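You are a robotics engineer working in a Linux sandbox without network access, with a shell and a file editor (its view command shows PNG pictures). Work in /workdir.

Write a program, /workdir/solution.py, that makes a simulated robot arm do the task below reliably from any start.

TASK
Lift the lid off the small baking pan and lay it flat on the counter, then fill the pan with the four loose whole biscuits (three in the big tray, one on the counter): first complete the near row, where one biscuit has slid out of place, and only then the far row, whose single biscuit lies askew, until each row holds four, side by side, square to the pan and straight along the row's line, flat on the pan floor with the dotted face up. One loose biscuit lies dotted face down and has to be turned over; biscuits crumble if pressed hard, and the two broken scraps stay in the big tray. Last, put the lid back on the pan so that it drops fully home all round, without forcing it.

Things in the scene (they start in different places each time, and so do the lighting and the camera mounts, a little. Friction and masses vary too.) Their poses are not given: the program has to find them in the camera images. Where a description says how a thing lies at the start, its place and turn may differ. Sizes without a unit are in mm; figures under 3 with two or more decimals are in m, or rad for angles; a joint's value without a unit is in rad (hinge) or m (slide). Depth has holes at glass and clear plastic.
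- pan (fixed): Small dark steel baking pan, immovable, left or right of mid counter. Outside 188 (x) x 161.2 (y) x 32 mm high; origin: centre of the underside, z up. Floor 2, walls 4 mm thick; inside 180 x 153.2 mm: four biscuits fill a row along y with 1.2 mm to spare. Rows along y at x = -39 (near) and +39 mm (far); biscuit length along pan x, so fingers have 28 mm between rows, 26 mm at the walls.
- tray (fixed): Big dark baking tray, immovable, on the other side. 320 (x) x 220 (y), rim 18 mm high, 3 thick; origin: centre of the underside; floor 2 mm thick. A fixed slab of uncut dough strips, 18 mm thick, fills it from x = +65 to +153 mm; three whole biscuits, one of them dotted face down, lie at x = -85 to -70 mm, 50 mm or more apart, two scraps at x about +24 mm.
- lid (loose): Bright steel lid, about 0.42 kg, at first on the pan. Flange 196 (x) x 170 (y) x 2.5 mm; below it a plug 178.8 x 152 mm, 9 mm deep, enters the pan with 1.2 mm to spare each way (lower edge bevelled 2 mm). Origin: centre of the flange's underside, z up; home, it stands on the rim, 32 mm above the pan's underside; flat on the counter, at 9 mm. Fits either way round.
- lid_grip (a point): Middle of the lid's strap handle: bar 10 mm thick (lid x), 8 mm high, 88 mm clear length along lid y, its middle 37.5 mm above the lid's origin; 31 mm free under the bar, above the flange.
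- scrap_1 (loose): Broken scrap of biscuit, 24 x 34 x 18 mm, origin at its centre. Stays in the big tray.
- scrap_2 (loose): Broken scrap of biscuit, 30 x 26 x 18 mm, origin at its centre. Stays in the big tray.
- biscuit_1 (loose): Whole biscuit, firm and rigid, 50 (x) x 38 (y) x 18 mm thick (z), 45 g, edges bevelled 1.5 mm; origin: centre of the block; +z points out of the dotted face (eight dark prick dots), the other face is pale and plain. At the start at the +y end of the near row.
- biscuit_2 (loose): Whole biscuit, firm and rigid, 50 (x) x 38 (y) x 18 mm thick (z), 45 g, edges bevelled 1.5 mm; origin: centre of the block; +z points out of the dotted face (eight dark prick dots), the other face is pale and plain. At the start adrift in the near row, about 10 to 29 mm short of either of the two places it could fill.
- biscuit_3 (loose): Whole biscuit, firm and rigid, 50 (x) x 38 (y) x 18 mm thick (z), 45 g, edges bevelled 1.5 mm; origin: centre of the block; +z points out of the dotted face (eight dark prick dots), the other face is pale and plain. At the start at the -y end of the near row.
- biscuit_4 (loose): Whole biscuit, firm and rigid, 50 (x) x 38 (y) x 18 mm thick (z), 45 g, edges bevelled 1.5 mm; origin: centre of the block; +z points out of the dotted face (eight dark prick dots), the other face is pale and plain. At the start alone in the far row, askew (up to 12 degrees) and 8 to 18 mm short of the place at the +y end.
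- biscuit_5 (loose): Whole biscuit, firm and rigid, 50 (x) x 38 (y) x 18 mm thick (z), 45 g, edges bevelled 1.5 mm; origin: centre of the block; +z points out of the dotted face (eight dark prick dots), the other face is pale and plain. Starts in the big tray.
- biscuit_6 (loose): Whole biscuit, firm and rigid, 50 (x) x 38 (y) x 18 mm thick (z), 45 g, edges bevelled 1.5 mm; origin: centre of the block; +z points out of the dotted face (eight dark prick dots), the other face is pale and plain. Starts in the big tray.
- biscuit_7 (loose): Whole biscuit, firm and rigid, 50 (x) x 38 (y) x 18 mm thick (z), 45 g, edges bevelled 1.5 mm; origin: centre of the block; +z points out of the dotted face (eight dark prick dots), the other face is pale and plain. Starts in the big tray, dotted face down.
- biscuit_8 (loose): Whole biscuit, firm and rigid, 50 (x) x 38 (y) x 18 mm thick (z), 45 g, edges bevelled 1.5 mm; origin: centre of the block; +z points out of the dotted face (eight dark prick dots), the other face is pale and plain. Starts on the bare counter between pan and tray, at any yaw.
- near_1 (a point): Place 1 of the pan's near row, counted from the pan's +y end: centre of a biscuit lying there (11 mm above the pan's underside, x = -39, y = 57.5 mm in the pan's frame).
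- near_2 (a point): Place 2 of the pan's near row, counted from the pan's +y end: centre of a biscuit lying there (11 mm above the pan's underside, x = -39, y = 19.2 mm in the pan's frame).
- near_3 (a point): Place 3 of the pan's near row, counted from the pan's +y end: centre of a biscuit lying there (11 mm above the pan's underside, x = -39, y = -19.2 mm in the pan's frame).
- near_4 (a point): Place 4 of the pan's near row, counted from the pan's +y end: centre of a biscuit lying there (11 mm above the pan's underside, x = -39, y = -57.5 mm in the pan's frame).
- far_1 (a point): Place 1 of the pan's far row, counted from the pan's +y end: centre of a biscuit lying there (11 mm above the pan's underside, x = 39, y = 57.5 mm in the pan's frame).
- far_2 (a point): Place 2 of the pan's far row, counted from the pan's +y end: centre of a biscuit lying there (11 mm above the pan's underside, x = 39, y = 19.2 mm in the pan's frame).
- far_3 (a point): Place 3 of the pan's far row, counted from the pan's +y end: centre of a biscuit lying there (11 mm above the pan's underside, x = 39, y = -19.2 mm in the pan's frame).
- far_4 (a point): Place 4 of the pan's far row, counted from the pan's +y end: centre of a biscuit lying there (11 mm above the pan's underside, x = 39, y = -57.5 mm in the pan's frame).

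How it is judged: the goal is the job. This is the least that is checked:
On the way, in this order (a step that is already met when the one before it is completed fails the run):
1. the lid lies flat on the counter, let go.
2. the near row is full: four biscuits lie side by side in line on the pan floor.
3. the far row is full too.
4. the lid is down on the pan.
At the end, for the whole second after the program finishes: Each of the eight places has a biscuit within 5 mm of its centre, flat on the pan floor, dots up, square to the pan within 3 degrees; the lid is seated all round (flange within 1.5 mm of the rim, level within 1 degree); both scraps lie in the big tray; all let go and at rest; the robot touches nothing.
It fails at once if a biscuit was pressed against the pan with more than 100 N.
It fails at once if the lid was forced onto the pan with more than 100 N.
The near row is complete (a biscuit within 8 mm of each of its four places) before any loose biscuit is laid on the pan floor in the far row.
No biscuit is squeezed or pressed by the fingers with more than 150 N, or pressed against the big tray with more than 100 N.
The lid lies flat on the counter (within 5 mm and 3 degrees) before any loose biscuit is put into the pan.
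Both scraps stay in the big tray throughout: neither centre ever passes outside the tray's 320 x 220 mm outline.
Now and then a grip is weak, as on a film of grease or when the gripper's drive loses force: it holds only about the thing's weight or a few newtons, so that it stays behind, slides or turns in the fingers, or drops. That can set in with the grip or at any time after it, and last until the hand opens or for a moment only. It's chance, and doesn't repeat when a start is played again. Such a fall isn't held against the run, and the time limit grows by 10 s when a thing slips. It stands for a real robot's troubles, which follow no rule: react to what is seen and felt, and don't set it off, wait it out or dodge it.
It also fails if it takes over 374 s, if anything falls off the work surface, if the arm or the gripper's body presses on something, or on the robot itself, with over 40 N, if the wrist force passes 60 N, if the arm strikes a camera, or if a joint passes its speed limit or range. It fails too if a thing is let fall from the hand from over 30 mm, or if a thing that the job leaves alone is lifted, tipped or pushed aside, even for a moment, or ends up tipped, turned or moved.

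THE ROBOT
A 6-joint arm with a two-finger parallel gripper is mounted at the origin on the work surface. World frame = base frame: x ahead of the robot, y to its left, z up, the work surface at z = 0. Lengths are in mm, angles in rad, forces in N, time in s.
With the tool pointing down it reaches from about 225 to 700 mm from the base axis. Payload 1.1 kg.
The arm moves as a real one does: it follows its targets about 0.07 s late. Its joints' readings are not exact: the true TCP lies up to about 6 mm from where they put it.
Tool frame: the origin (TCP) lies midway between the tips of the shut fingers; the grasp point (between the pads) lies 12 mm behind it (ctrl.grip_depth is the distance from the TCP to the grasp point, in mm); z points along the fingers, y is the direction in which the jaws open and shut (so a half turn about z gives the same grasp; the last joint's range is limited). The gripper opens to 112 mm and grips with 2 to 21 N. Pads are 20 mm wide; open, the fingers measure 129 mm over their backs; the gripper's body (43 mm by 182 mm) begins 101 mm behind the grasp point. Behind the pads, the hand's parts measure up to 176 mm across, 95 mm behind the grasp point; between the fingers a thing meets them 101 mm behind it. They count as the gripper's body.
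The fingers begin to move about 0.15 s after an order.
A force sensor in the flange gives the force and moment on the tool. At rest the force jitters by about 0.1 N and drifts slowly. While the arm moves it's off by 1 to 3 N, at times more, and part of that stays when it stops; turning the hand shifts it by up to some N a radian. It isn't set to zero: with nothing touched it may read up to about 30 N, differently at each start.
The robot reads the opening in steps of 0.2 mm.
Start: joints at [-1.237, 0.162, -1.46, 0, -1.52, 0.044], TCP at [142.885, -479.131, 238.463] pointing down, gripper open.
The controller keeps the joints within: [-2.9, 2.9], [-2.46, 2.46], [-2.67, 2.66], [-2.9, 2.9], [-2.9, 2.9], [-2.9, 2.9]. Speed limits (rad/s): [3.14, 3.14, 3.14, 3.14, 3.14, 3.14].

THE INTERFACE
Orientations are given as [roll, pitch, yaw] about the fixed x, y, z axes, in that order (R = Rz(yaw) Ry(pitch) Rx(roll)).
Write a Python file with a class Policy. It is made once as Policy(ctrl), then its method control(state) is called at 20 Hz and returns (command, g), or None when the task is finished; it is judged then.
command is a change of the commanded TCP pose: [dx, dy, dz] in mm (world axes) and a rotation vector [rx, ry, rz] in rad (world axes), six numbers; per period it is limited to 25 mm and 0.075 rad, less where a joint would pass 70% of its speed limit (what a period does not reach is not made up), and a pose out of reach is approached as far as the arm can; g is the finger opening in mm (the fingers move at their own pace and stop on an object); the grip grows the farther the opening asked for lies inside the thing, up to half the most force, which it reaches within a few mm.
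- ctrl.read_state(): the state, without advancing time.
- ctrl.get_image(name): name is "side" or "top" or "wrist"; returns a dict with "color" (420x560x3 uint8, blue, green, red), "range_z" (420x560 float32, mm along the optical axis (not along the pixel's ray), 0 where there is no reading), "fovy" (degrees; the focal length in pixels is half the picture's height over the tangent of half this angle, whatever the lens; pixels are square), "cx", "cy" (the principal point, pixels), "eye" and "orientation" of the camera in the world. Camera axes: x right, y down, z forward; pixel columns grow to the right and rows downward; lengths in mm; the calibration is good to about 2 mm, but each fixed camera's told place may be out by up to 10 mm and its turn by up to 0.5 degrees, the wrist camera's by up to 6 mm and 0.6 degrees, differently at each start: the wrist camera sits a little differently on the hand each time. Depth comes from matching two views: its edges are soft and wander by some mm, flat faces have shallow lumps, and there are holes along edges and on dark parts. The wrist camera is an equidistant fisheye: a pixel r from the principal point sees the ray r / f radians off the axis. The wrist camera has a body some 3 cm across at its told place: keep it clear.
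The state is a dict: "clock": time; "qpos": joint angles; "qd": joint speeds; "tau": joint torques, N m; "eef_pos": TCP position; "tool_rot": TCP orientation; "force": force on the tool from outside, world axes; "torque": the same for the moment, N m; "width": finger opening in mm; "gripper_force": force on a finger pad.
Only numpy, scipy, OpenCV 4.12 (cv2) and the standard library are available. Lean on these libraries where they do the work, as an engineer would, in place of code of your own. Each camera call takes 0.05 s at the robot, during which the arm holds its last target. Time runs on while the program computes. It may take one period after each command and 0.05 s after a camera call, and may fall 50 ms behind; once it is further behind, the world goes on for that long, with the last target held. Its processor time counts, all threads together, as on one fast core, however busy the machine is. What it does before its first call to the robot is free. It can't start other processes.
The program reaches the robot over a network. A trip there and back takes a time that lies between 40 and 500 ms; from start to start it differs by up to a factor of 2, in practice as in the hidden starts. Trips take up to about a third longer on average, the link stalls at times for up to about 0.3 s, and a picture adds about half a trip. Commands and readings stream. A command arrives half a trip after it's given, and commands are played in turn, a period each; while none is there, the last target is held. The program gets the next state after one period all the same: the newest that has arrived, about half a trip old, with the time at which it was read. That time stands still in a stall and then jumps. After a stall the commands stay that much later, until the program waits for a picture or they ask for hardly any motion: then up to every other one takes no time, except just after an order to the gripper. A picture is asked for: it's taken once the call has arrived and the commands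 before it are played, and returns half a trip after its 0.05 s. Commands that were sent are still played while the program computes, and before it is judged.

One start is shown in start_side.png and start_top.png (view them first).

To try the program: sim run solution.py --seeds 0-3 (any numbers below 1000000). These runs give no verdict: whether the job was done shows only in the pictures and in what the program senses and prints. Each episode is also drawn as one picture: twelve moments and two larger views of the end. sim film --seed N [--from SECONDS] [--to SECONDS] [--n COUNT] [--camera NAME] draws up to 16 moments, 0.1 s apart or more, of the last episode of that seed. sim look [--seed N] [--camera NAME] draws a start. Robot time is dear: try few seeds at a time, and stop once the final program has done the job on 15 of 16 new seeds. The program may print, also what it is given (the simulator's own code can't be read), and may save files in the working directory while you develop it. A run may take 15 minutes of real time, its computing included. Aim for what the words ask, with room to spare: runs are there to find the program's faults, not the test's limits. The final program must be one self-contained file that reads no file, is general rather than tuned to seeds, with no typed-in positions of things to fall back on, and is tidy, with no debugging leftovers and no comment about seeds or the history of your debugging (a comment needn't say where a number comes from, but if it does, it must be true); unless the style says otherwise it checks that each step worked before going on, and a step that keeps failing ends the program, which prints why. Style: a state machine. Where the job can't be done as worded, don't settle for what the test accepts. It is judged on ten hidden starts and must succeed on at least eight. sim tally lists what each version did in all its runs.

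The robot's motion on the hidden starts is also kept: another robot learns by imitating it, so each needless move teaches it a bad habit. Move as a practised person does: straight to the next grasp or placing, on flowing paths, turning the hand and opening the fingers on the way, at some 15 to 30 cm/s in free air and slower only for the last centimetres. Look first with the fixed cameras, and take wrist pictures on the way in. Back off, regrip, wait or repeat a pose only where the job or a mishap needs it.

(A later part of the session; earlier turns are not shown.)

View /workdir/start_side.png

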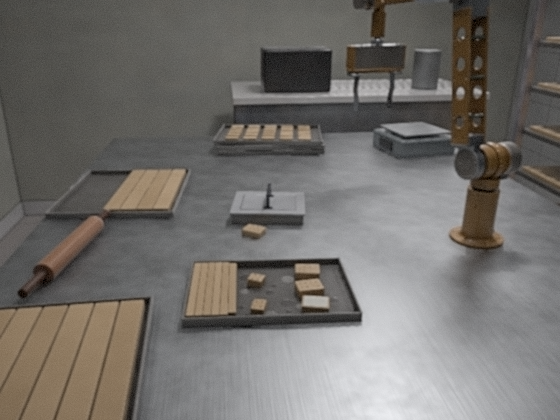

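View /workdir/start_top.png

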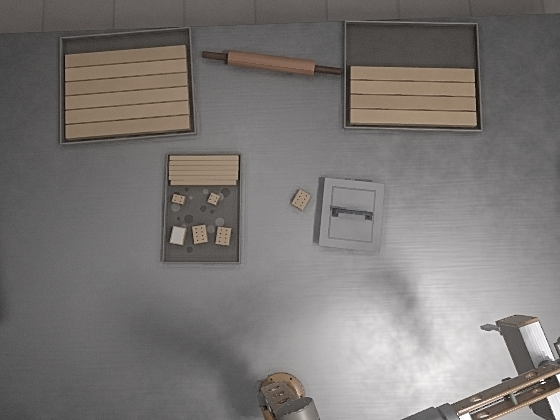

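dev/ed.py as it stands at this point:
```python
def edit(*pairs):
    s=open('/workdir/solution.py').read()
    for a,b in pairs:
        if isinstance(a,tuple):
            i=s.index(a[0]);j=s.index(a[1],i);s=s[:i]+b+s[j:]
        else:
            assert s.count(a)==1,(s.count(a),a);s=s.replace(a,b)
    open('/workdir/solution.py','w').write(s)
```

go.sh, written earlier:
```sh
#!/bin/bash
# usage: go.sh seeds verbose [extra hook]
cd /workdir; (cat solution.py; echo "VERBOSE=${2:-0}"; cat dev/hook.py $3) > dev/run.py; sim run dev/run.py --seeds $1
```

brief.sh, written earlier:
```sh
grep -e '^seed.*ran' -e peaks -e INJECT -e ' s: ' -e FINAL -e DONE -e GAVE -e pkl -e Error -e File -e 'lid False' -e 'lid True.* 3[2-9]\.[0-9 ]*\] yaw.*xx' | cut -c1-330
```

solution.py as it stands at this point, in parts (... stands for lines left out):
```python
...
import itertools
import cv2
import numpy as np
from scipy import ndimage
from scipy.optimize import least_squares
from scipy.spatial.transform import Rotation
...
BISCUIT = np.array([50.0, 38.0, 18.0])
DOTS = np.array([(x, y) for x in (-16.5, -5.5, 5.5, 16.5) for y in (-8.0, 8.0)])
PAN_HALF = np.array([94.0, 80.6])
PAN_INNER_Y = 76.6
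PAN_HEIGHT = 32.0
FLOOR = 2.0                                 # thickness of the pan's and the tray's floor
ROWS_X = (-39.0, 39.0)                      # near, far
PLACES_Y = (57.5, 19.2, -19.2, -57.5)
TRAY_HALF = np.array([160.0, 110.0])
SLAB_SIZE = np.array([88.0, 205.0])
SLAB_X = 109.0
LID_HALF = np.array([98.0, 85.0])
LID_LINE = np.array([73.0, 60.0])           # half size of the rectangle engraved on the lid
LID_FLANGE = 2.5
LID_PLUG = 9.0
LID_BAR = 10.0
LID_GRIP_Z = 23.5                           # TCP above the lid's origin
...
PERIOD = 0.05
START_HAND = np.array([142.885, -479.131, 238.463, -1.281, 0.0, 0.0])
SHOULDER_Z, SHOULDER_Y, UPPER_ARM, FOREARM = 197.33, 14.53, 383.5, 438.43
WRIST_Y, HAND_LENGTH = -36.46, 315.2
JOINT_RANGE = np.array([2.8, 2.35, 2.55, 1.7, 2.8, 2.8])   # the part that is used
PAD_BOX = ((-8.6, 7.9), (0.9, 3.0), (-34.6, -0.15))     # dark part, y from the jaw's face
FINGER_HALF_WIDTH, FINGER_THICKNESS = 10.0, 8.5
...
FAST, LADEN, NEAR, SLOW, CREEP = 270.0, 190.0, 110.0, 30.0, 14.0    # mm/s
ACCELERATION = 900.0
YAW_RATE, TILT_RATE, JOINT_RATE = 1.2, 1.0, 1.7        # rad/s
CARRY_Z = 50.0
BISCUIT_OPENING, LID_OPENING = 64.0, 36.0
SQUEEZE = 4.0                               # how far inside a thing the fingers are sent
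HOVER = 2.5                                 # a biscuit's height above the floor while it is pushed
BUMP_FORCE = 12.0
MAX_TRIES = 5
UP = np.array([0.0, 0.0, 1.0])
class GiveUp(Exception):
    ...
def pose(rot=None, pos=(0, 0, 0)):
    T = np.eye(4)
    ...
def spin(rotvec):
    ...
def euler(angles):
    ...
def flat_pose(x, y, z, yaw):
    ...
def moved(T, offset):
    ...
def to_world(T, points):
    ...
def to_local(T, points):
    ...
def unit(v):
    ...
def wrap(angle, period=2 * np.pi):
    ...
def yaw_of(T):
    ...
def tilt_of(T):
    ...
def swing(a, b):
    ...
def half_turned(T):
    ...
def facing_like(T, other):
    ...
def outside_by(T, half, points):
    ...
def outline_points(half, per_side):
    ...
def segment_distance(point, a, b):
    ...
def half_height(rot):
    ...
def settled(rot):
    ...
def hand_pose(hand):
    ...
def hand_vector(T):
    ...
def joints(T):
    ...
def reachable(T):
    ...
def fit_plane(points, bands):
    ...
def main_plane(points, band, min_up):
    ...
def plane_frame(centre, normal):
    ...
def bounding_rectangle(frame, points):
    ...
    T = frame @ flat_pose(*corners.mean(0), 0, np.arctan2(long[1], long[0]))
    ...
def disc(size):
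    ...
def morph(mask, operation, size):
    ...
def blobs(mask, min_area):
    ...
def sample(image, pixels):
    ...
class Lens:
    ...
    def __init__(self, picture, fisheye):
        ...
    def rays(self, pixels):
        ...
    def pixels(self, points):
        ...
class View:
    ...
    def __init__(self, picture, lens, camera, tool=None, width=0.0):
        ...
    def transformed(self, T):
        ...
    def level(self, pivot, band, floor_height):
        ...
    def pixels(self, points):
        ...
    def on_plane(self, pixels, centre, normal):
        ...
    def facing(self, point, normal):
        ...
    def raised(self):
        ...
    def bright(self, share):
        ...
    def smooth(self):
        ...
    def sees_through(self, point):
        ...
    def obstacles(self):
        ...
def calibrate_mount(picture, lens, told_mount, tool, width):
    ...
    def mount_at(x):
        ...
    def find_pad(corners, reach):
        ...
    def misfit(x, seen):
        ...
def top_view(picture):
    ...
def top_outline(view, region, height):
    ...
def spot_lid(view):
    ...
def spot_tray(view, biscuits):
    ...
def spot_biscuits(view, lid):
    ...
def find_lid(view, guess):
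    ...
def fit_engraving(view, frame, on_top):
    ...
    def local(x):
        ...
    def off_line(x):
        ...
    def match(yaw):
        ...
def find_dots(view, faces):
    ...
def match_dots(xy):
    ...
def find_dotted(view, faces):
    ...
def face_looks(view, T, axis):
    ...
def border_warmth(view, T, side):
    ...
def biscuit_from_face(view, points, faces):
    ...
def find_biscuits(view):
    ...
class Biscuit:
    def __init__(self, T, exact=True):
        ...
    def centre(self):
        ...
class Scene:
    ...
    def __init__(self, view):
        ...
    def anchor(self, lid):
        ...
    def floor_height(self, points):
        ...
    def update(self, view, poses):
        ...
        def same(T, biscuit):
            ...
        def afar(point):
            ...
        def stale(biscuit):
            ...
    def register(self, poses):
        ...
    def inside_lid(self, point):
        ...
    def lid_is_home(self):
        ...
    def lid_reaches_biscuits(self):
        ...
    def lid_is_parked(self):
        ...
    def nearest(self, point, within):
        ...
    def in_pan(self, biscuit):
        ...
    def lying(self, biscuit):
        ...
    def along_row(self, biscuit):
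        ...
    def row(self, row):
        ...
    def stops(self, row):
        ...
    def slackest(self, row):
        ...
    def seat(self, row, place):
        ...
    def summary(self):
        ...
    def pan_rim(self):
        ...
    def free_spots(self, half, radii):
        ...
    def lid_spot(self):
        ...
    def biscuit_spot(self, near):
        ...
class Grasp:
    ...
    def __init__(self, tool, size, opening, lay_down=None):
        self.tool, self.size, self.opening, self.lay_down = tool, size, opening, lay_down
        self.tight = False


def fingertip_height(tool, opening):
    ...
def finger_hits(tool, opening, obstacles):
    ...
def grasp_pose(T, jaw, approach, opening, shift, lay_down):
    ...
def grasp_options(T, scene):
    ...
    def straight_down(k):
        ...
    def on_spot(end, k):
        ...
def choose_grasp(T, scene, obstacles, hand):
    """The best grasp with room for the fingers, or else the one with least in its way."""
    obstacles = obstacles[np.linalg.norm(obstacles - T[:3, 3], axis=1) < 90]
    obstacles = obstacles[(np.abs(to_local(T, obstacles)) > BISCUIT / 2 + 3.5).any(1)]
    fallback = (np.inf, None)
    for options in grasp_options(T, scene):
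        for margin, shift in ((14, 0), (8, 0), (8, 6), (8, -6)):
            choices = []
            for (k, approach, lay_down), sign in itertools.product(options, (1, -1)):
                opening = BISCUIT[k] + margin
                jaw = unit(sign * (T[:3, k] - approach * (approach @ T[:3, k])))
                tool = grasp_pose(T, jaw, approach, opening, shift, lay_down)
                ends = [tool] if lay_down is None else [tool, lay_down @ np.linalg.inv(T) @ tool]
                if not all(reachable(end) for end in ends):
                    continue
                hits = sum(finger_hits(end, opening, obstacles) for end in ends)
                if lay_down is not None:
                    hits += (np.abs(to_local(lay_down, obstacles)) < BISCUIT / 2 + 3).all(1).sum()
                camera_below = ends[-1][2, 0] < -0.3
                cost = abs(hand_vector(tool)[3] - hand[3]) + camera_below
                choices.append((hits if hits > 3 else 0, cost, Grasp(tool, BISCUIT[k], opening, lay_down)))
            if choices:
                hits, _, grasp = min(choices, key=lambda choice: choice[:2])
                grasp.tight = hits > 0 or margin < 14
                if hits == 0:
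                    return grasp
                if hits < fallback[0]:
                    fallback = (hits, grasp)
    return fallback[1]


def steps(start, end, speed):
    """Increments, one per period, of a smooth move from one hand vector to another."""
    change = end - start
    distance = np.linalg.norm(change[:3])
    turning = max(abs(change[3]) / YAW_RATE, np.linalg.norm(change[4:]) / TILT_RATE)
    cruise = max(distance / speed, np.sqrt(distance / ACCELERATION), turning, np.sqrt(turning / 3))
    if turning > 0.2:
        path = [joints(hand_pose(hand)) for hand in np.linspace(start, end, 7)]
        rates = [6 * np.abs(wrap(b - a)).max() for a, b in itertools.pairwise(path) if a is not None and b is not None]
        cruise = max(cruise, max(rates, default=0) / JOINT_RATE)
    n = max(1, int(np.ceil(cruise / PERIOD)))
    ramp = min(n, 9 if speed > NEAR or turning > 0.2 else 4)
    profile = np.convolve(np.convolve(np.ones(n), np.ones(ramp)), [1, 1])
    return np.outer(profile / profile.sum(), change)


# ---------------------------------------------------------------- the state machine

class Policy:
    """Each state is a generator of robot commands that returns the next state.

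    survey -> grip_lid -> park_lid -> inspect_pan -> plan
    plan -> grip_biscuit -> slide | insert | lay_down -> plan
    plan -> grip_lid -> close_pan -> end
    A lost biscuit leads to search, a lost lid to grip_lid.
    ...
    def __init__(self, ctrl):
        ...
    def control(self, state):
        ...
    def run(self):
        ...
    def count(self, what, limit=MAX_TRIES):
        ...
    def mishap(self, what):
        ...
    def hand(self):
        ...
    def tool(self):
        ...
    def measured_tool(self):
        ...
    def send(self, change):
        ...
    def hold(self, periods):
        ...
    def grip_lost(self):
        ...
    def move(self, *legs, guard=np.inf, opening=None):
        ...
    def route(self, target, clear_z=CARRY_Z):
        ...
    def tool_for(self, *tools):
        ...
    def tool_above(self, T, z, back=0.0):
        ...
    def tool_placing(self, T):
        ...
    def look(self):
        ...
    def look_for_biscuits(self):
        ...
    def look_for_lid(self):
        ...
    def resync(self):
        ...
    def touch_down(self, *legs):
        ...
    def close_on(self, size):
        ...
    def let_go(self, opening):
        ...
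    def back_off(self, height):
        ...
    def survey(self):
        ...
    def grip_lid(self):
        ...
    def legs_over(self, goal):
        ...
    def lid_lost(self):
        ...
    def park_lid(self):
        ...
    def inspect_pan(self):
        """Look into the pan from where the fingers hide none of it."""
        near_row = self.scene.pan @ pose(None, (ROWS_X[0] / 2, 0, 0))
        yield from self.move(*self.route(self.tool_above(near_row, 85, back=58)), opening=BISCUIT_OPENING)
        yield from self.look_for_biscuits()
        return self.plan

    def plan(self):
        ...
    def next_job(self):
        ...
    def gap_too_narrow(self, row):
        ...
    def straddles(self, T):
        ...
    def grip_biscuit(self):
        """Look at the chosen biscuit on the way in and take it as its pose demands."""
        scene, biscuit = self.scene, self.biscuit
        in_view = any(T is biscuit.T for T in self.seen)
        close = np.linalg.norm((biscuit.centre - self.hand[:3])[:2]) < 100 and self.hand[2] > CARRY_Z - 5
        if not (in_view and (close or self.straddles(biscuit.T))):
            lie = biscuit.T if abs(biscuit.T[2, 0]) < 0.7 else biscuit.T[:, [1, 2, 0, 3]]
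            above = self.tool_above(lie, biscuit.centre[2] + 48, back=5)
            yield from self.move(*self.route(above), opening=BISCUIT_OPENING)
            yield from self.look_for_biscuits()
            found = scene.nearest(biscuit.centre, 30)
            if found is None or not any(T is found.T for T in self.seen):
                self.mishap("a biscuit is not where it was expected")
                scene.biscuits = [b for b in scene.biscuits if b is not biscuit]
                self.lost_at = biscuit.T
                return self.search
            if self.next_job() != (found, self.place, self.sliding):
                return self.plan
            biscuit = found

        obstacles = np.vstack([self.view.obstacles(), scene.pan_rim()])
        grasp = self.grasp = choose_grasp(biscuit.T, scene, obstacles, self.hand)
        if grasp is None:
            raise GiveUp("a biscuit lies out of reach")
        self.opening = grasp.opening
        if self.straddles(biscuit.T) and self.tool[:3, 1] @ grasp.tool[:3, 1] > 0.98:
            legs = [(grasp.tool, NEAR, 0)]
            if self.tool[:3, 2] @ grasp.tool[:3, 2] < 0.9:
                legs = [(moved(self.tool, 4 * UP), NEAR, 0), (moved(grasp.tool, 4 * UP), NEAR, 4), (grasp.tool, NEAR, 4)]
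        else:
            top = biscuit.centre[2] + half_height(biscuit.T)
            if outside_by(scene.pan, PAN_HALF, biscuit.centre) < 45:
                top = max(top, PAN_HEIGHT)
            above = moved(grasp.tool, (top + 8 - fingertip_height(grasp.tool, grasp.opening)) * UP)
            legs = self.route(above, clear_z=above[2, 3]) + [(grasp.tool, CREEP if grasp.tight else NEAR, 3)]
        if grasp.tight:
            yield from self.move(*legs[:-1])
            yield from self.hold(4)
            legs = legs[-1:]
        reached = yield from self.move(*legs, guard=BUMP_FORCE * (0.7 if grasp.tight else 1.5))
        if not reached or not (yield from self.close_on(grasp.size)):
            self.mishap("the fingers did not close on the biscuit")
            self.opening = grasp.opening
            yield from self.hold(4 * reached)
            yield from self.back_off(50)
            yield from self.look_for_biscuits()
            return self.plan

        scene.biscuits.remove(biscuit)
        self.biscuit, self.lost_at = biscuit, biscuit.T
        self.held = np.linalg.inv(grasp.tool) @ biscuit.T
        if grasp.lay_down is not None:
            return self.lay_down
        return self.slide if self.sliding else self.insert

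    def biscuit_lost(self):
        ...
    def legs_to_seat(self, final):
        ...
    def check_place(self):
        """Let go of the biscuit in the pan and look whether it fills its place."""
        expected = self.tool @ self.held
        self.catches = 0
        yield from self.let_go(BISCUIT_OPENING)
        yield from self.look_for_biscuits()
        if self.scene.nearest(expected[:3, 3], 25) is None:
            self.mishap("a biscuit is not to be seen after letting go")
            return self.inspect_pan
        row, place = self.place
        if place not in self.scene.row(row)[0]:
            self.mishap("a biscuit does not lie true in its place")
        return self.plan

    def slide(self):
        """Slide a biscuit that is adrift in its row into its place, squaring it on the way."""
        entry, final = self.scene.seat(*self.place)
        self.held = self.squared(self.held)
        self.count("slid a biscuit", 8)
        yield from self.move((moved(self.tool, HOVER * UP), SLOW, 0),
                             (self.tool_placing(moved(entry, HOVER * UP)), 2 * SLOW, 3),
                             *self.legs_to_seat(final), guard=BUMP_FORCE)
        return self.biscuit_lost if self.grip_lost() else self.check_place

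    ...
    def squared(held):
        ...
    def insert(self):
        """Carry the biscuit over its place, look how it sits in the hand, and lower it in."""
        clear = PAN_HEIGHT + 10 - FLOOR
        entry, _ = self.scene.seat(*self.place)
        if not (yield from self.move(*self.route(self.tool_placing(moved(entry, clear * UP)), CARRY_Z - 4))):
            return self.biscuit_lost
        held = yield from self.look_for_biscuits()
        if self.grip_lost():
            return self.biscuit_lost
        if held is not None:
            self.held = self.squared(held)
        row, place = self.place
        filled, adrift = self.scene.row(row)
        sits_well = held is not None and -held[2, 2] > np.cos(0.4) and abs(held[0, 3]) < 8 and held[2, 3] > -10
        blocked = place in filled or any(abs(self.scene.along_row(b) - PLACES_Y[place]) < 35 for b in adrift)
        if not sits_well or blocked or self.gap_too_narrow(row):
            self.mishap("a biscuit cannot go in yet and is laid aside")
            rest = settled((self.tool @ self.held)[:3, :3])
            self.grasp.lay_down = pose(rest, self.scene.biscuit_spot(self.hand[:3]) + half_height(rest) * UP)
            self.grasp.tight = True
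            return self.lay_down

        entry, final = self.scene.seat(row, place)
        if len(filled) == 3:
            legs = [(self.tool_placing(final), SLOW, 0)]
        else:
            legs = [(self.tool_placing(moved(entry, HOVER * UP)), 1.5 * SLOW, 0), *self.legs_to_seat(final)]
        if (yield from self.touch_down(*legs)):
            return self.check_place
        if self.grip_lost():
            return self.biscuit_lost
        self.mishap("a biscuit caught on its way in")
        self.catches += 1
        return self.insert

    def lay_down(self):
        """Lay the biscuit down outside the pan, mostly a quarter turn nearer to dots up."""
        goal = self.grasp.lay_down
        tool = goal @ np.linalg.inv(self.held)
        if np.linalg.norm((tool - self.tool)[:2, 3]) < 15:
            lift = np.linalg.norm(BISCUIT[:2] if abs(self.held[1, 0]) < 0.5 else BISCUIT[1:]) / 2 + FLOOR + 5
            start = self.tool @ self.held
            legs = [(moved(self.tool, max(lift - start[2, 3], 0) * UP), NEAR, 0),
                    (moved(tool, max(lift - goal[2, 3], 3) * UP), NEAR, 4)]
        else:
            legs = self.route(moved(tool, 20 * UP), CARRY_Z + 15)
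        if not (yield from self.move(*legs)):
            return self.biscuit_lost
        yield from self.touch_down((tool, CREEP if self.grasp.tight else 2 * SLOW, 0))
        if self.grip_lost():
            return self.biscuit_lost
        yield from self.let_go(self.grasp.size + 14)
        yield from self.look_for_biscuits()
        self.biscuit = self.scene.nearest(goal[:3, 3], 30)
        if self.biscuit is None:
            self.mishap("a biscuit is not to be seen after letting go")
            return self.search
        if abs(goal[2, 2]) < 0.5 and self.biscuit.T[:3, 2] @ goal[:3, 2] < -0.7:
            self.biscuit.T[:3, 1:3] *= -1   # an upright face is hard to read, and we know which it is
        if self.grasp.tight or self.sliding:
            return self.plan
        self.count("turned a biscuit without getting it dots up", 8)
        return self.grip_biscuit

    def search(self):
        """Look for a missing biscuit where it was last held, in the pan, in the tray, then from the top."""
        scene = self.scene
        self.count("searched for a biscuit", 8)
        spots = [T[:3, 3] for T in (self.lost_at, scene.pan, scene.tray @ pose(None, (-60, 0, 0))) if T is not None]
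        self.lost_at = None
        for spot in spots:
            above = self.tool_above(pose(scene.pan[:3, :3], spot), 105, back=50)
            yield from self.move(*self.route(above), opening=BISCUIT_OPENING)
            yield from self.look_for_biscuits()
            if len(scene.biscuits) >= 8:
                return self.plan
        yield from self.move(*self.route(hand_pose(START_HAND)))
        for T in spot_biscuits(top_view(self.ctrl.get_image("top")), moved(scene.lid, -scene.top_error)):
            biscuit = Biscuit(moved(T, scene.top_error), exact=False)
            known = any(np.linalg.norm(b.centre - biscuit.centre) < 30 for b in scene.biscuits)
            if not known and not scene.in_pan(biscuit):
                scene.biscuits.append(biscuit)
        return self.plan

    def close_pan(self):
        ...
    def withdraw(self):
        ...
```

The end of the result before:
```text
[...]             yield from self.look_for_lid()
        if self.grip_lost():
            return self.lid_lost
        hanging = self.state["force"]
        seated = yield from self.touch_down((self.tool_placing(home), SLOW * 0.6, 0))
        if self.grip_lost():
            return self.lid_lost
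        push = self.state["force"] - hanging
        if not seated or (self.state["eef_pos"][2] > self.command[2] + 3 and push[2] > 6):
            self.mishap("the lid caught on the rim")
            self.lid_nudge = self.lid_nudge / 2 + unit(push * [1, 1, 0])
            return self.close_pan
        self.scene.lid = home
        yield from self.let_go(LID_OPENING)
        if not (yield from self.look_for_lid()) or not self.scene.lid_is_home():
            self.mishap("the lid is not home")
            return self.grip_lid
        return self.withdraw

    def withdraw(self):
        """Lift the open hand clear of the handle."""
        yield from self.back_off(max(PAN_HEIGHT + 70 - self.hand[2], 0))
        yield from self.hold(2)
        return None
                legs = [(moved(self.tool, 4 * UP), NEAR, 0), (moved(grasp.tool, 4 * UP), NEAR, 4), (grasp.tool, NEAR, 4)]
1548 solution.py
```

```bash
cd /workdir; cat > dev/e8.py <<'E'
from ed import edit
edit(
(("        self.opening = grasp.opening\n        if self.straddles","        else:\n            top ="),'''        in_place = self.straddles(biscuit.T) and self.tool[:3, 1] @ grasp.tool[:3, 1] > 0.98
        if not in_place and self.hand[2] < CARRY_Z - 5:
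            self.seen = []                  # the fingers have to come in anew from above
            return self.grip_biscuit
        self.opening = grasp.opening
        if in_place:
            legs = [(grasp.tool, NEAR, 0)]
            if self.tool[:3, 2] @ grasp.tool[:3, 2] < 0.9:
                legs = [(T, NEAR, 4) for T in (moved(self.tool, 4 * UP), moved(grasp.tool, 4 * UP), grasp.tool)]
'''),
("biscuit.centre) < 45:\n                top","biscuit.centre) < 70:\n                top"),
("letting go\")\n            return self.inspect_pan","letting go\")\n            return self.search"),
(("        if self.grasp.tight or self.sliding:","    def search"),"        return self.plan\n\n"),
('''        yield from self.move((moved(self.tool, HOVER * UP), SLOW, 0),
                             (self.tool_placing(moved(entry, HOVER * UP)), 2 * SLOW, 3),
                             *self.legs_to_seat(final), guard=BUMP_FORCE)
''','''        legs = [(moved(self.tool, HOVER * UP), SLOW, 0)]
        if abs(self.scene.along_row(self.biscuit) - PLACES_Y[self.place[1]]) > 4:
            legs.append((self.tool_placing(moved(entry, HOVER * UP)), 2 * SLOW, 3))
        yield from self.move(*legs, *self.legs_to_seat(final), guard=BUMP_FORCE)
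'''),
("PLACES_Y[place]) < 35 for","PLACES_Y[place]) < 42 for"),
("plan -> grip_lid -> close_pan -> end\n    A lost biscuit leads to search, a lost lid to grip_lid.",
 "plan -> grip_lid -> close_pan -> withdraw\n    A lost biscuit leads to search, a lost lid back to grip_lid."),
("slide | insert | lay_down -> plan","(slide | insert) -> check_place -> plan\n    plan -> grip_biscuit -> lay_down -> plan (twice for the biscuit that lies face down)"),
("        self.tight = False\n","        self.careful = False                # little room or an unsure hold: go in and down slowly\n"),
)
s=open('/workdir/solution.py').read().replace("grasp.tight","grasp.careful");open('/workdir/solution.py','w').write(s)
E
python3 dev/e8.py; grep -E '^\s*(def|class) ' solution.py | awk '{print $2}' | cut -d'(' -f1 | sort | uniq -d; awk 'length>120' solution.py; wc solution.py
echo "SALT=3;MAXN=3;PROB={'insert':.7,'lay_down':.5,'park_lid':.3,'close_pan':.6,'slide':.2}" > dev/cfg.py
dev/go.sh 15-18 1 "dev/cfg.py dev/inject.py" > data/out.txt; sh dev/brief.sh < data/out.txt
```

```text
__init__
pixels
 1551  8802 72258 solution.py
seed 15: ran (117.71 s, 0.58 s of it while the program computed)
  peaks (forces smoothed over 0.04 s; joint_speed as a share of its limit): {'wrist_N': 8.25, 'joint_speed': 0.51}
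    5.7 >>> INJECT in park_lid 13 [ -0.01 -24.88  79.64]
    6.6 s: the lid slipped from the fingers
    10.9 >>> INJECT in park_lid 18 [   0.21 -105.3    83.26]
    12.0 s: the lid slipped from the fingers
    30.3 >>> INJECT in insert 36 [-43.74  67.82  46.  ]
    31.4 s: a biscuit slipped from the fingers
    35.0 >>> INJECT in insert 14 [-39.52 -15.74  46.  ]
    35.7 s: a biscuit cannot go in yet and is laid aside
    36.0 s: a biscuit slipped from the fingers
    39.8 >>> INJECT in insert 10 [-39.11 -20.69  29.98]
    40.9 s: a biscuit slipped from the fingers
    77.7 >>> INJECT in lay_down 23 [-59.85 339.57  28.38]
    78.7 s: a biscuit slipped from the fingers
    84.8 >>> INJECT in lay_down 37 [-67.57 331.14  28.38]
    90.1 >>> INJECT in lay_down 5 [-67.24 335.45  28.39]
    100.9 s: a biscuit does not lie true in its place
    108.6 >>> INJECT in close_pan 24 [   0.28 -123.63   79.57]
    109.5 s: the lid slipped from the fingers
    114.0 >>> INJECT in close_pan 27 [  0.24 -18.46  83.43]
    114.9 s: the lid slipped from the fingers
    FINAL (-39.0 -57.5 11.0 y-0.1 t0.1)* (-38.8 -19.1 11.0 y-0.1 t0.2)* (-40.0 19.5 11.0 y-0.4 t0.6)* (-38.6 57.6 11.0 y-0.9 t0.3)* (38.7 -57.5 11.1 y-0.0 t0.1)* (39.8 -19.2 11.0 y-0.2 t0.2)* (39.3 19.7 11.0 y-0.0 t0.1)* (39.4 57.7 11.0 y-0.2 t0.0)*
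    DONE
    /workdir/data/run_27.pkl
seed 16: ran (122.47 s, 0.63 s of it while the program computed)
  peaks (forces smoothed over 0.04 s; joint_speed as a share of its limit): {'wrist_N': 6.0, 'joint_speed': 0.55}
    20.5 >>> INJECT in insert 27 [-49.6  -43.78  46.  ]
    21.4 s: a biscuit slipped from the fingers
    25.2 >>> INJECT in insert 15 [-39.44 -19.59  42.05]
    26.0 s: a biscuit slipped from the fingers
    55.9 >>> INJECT in insert 57 [35.17 11.23 46.  ]
    56.6 s: a biscuit slipped from the fingers
    59.4 >>> INJECT in slide 2 [42.82 18.25  7.35]
    70.0 s: a biscuit is not to be seen after letting go
    74.6 >>> INJECT in lay_down 8 [-291.93 -403.11   28.37]
    77.8 s: a biscuit is not to be seen after letting go
    82.7 >>> INJECT in lay_down 14 [-292.69 -402.53   28.38]
    83.6 s: a biscuit slipped from the fingers
    88.5 >>> INJECT in lay_down 17 [-296.27 -405.33   28.38]
    89.5 s: a biscuit slipped from the fingers
    97.3 s: a biscuit is not to be seen after letting go
    105.3 s: a biscuit is not to be seen after letting go
    113.1 s: a biscuit is not to be seen after letting go
    121.0 s: a biscuit is not to be seen after letting go
    GAVE UP lay_down a biscuit is not to be seen after letting go (6 times)
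    /workdir/data/run_71.pkl
seed 17: ran (90.21 s, 0.35 s of it while the program computed)
  peaks (forces smoothed over 0.04 s; joint_speed as a share of its limit): {'wrist_N': 6.51, 'joint_speed': 0.53}
    45.4 >>> INJECT in insert 8 [-118.48  614.92   42.8 ]
    46.3 s: a biscuit slipped from the fingers
    FINAL (-38.7 -57.5 10.9 y0.1 t0.1)* (-39.0 -19.1 10.9 y-0.2 t0.3)* (-39.0 19.3 10.9 y0.0 t0.2)* (-39.2 57.4 11.0 y0.0 t0.2)* (38.3 -57.7 11.0 y0.1 t0.3)* (39.0 -19.1 10.9 y0.2 t0.1)* (38.6 19.4 11.0 y-0.0 t0.3)* (39.0 57.4 10.9 y0.4 t0.2)*
    DONE
    /workdir/data/run_162.pkl
seed 18: ran (112.05 s, 0.28 s of it while the program computed)
  peaks (forces smoothed over 0.04 s; joint_speed as a share of its limit): {'wrist_N': 7.83, 'joint_speed': 0.5}
    14.1 >>> INJECT in slide 2 [-38.13   7.75   7.29]
    16.1 s: a biscuit does not lie true in its place
    17.3 >>> INJECT in slide 6 [-39.   18.7   8.5]
    25.1 >>> INJECT in insert 41 [-40.72 -25.94  46.  ]
    25.9 s: a biscuit slipped from the fingers
    43.6 >>> INJECT in insert 20 [ 29.58 -78.66  46.  ]
    44.6 s: a biscuit slipped from the fingers
    52.5 s: a biscuit is not to be seen after letting go
    67.5 >>> INJECT in insert 36 [ -22.78 -150.93   46.  ]
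    69.2 s: a biscuit slipped from the fingers
    107.3 >>> INJECT in close_pan 44 [-0.13 -0.46 79.5 ]
    108.8 s: the lid slipped from the fingers
    FINAL (-39.0 -57.5 11.0 y0.1 t0.1)* (-39.2 -19.1 11.1 y0.3 t0.1)* (-38.8 19.5 11.1 y-0.2 t0.3)* (-39.4 57.5 11.1 y-0.1 t0.4)* (39.1 -58.0 11.1 y-0.1 t0.2)* (39.2 -19.9 11.1 y-0.0 t0.2)* (38.8 19.2 11.1 y0.0 t0.3)* (39.6 57.4 11.1 y-0.1 t0.3)*
    DONE
    /workdir/data/run_69.pkl
```

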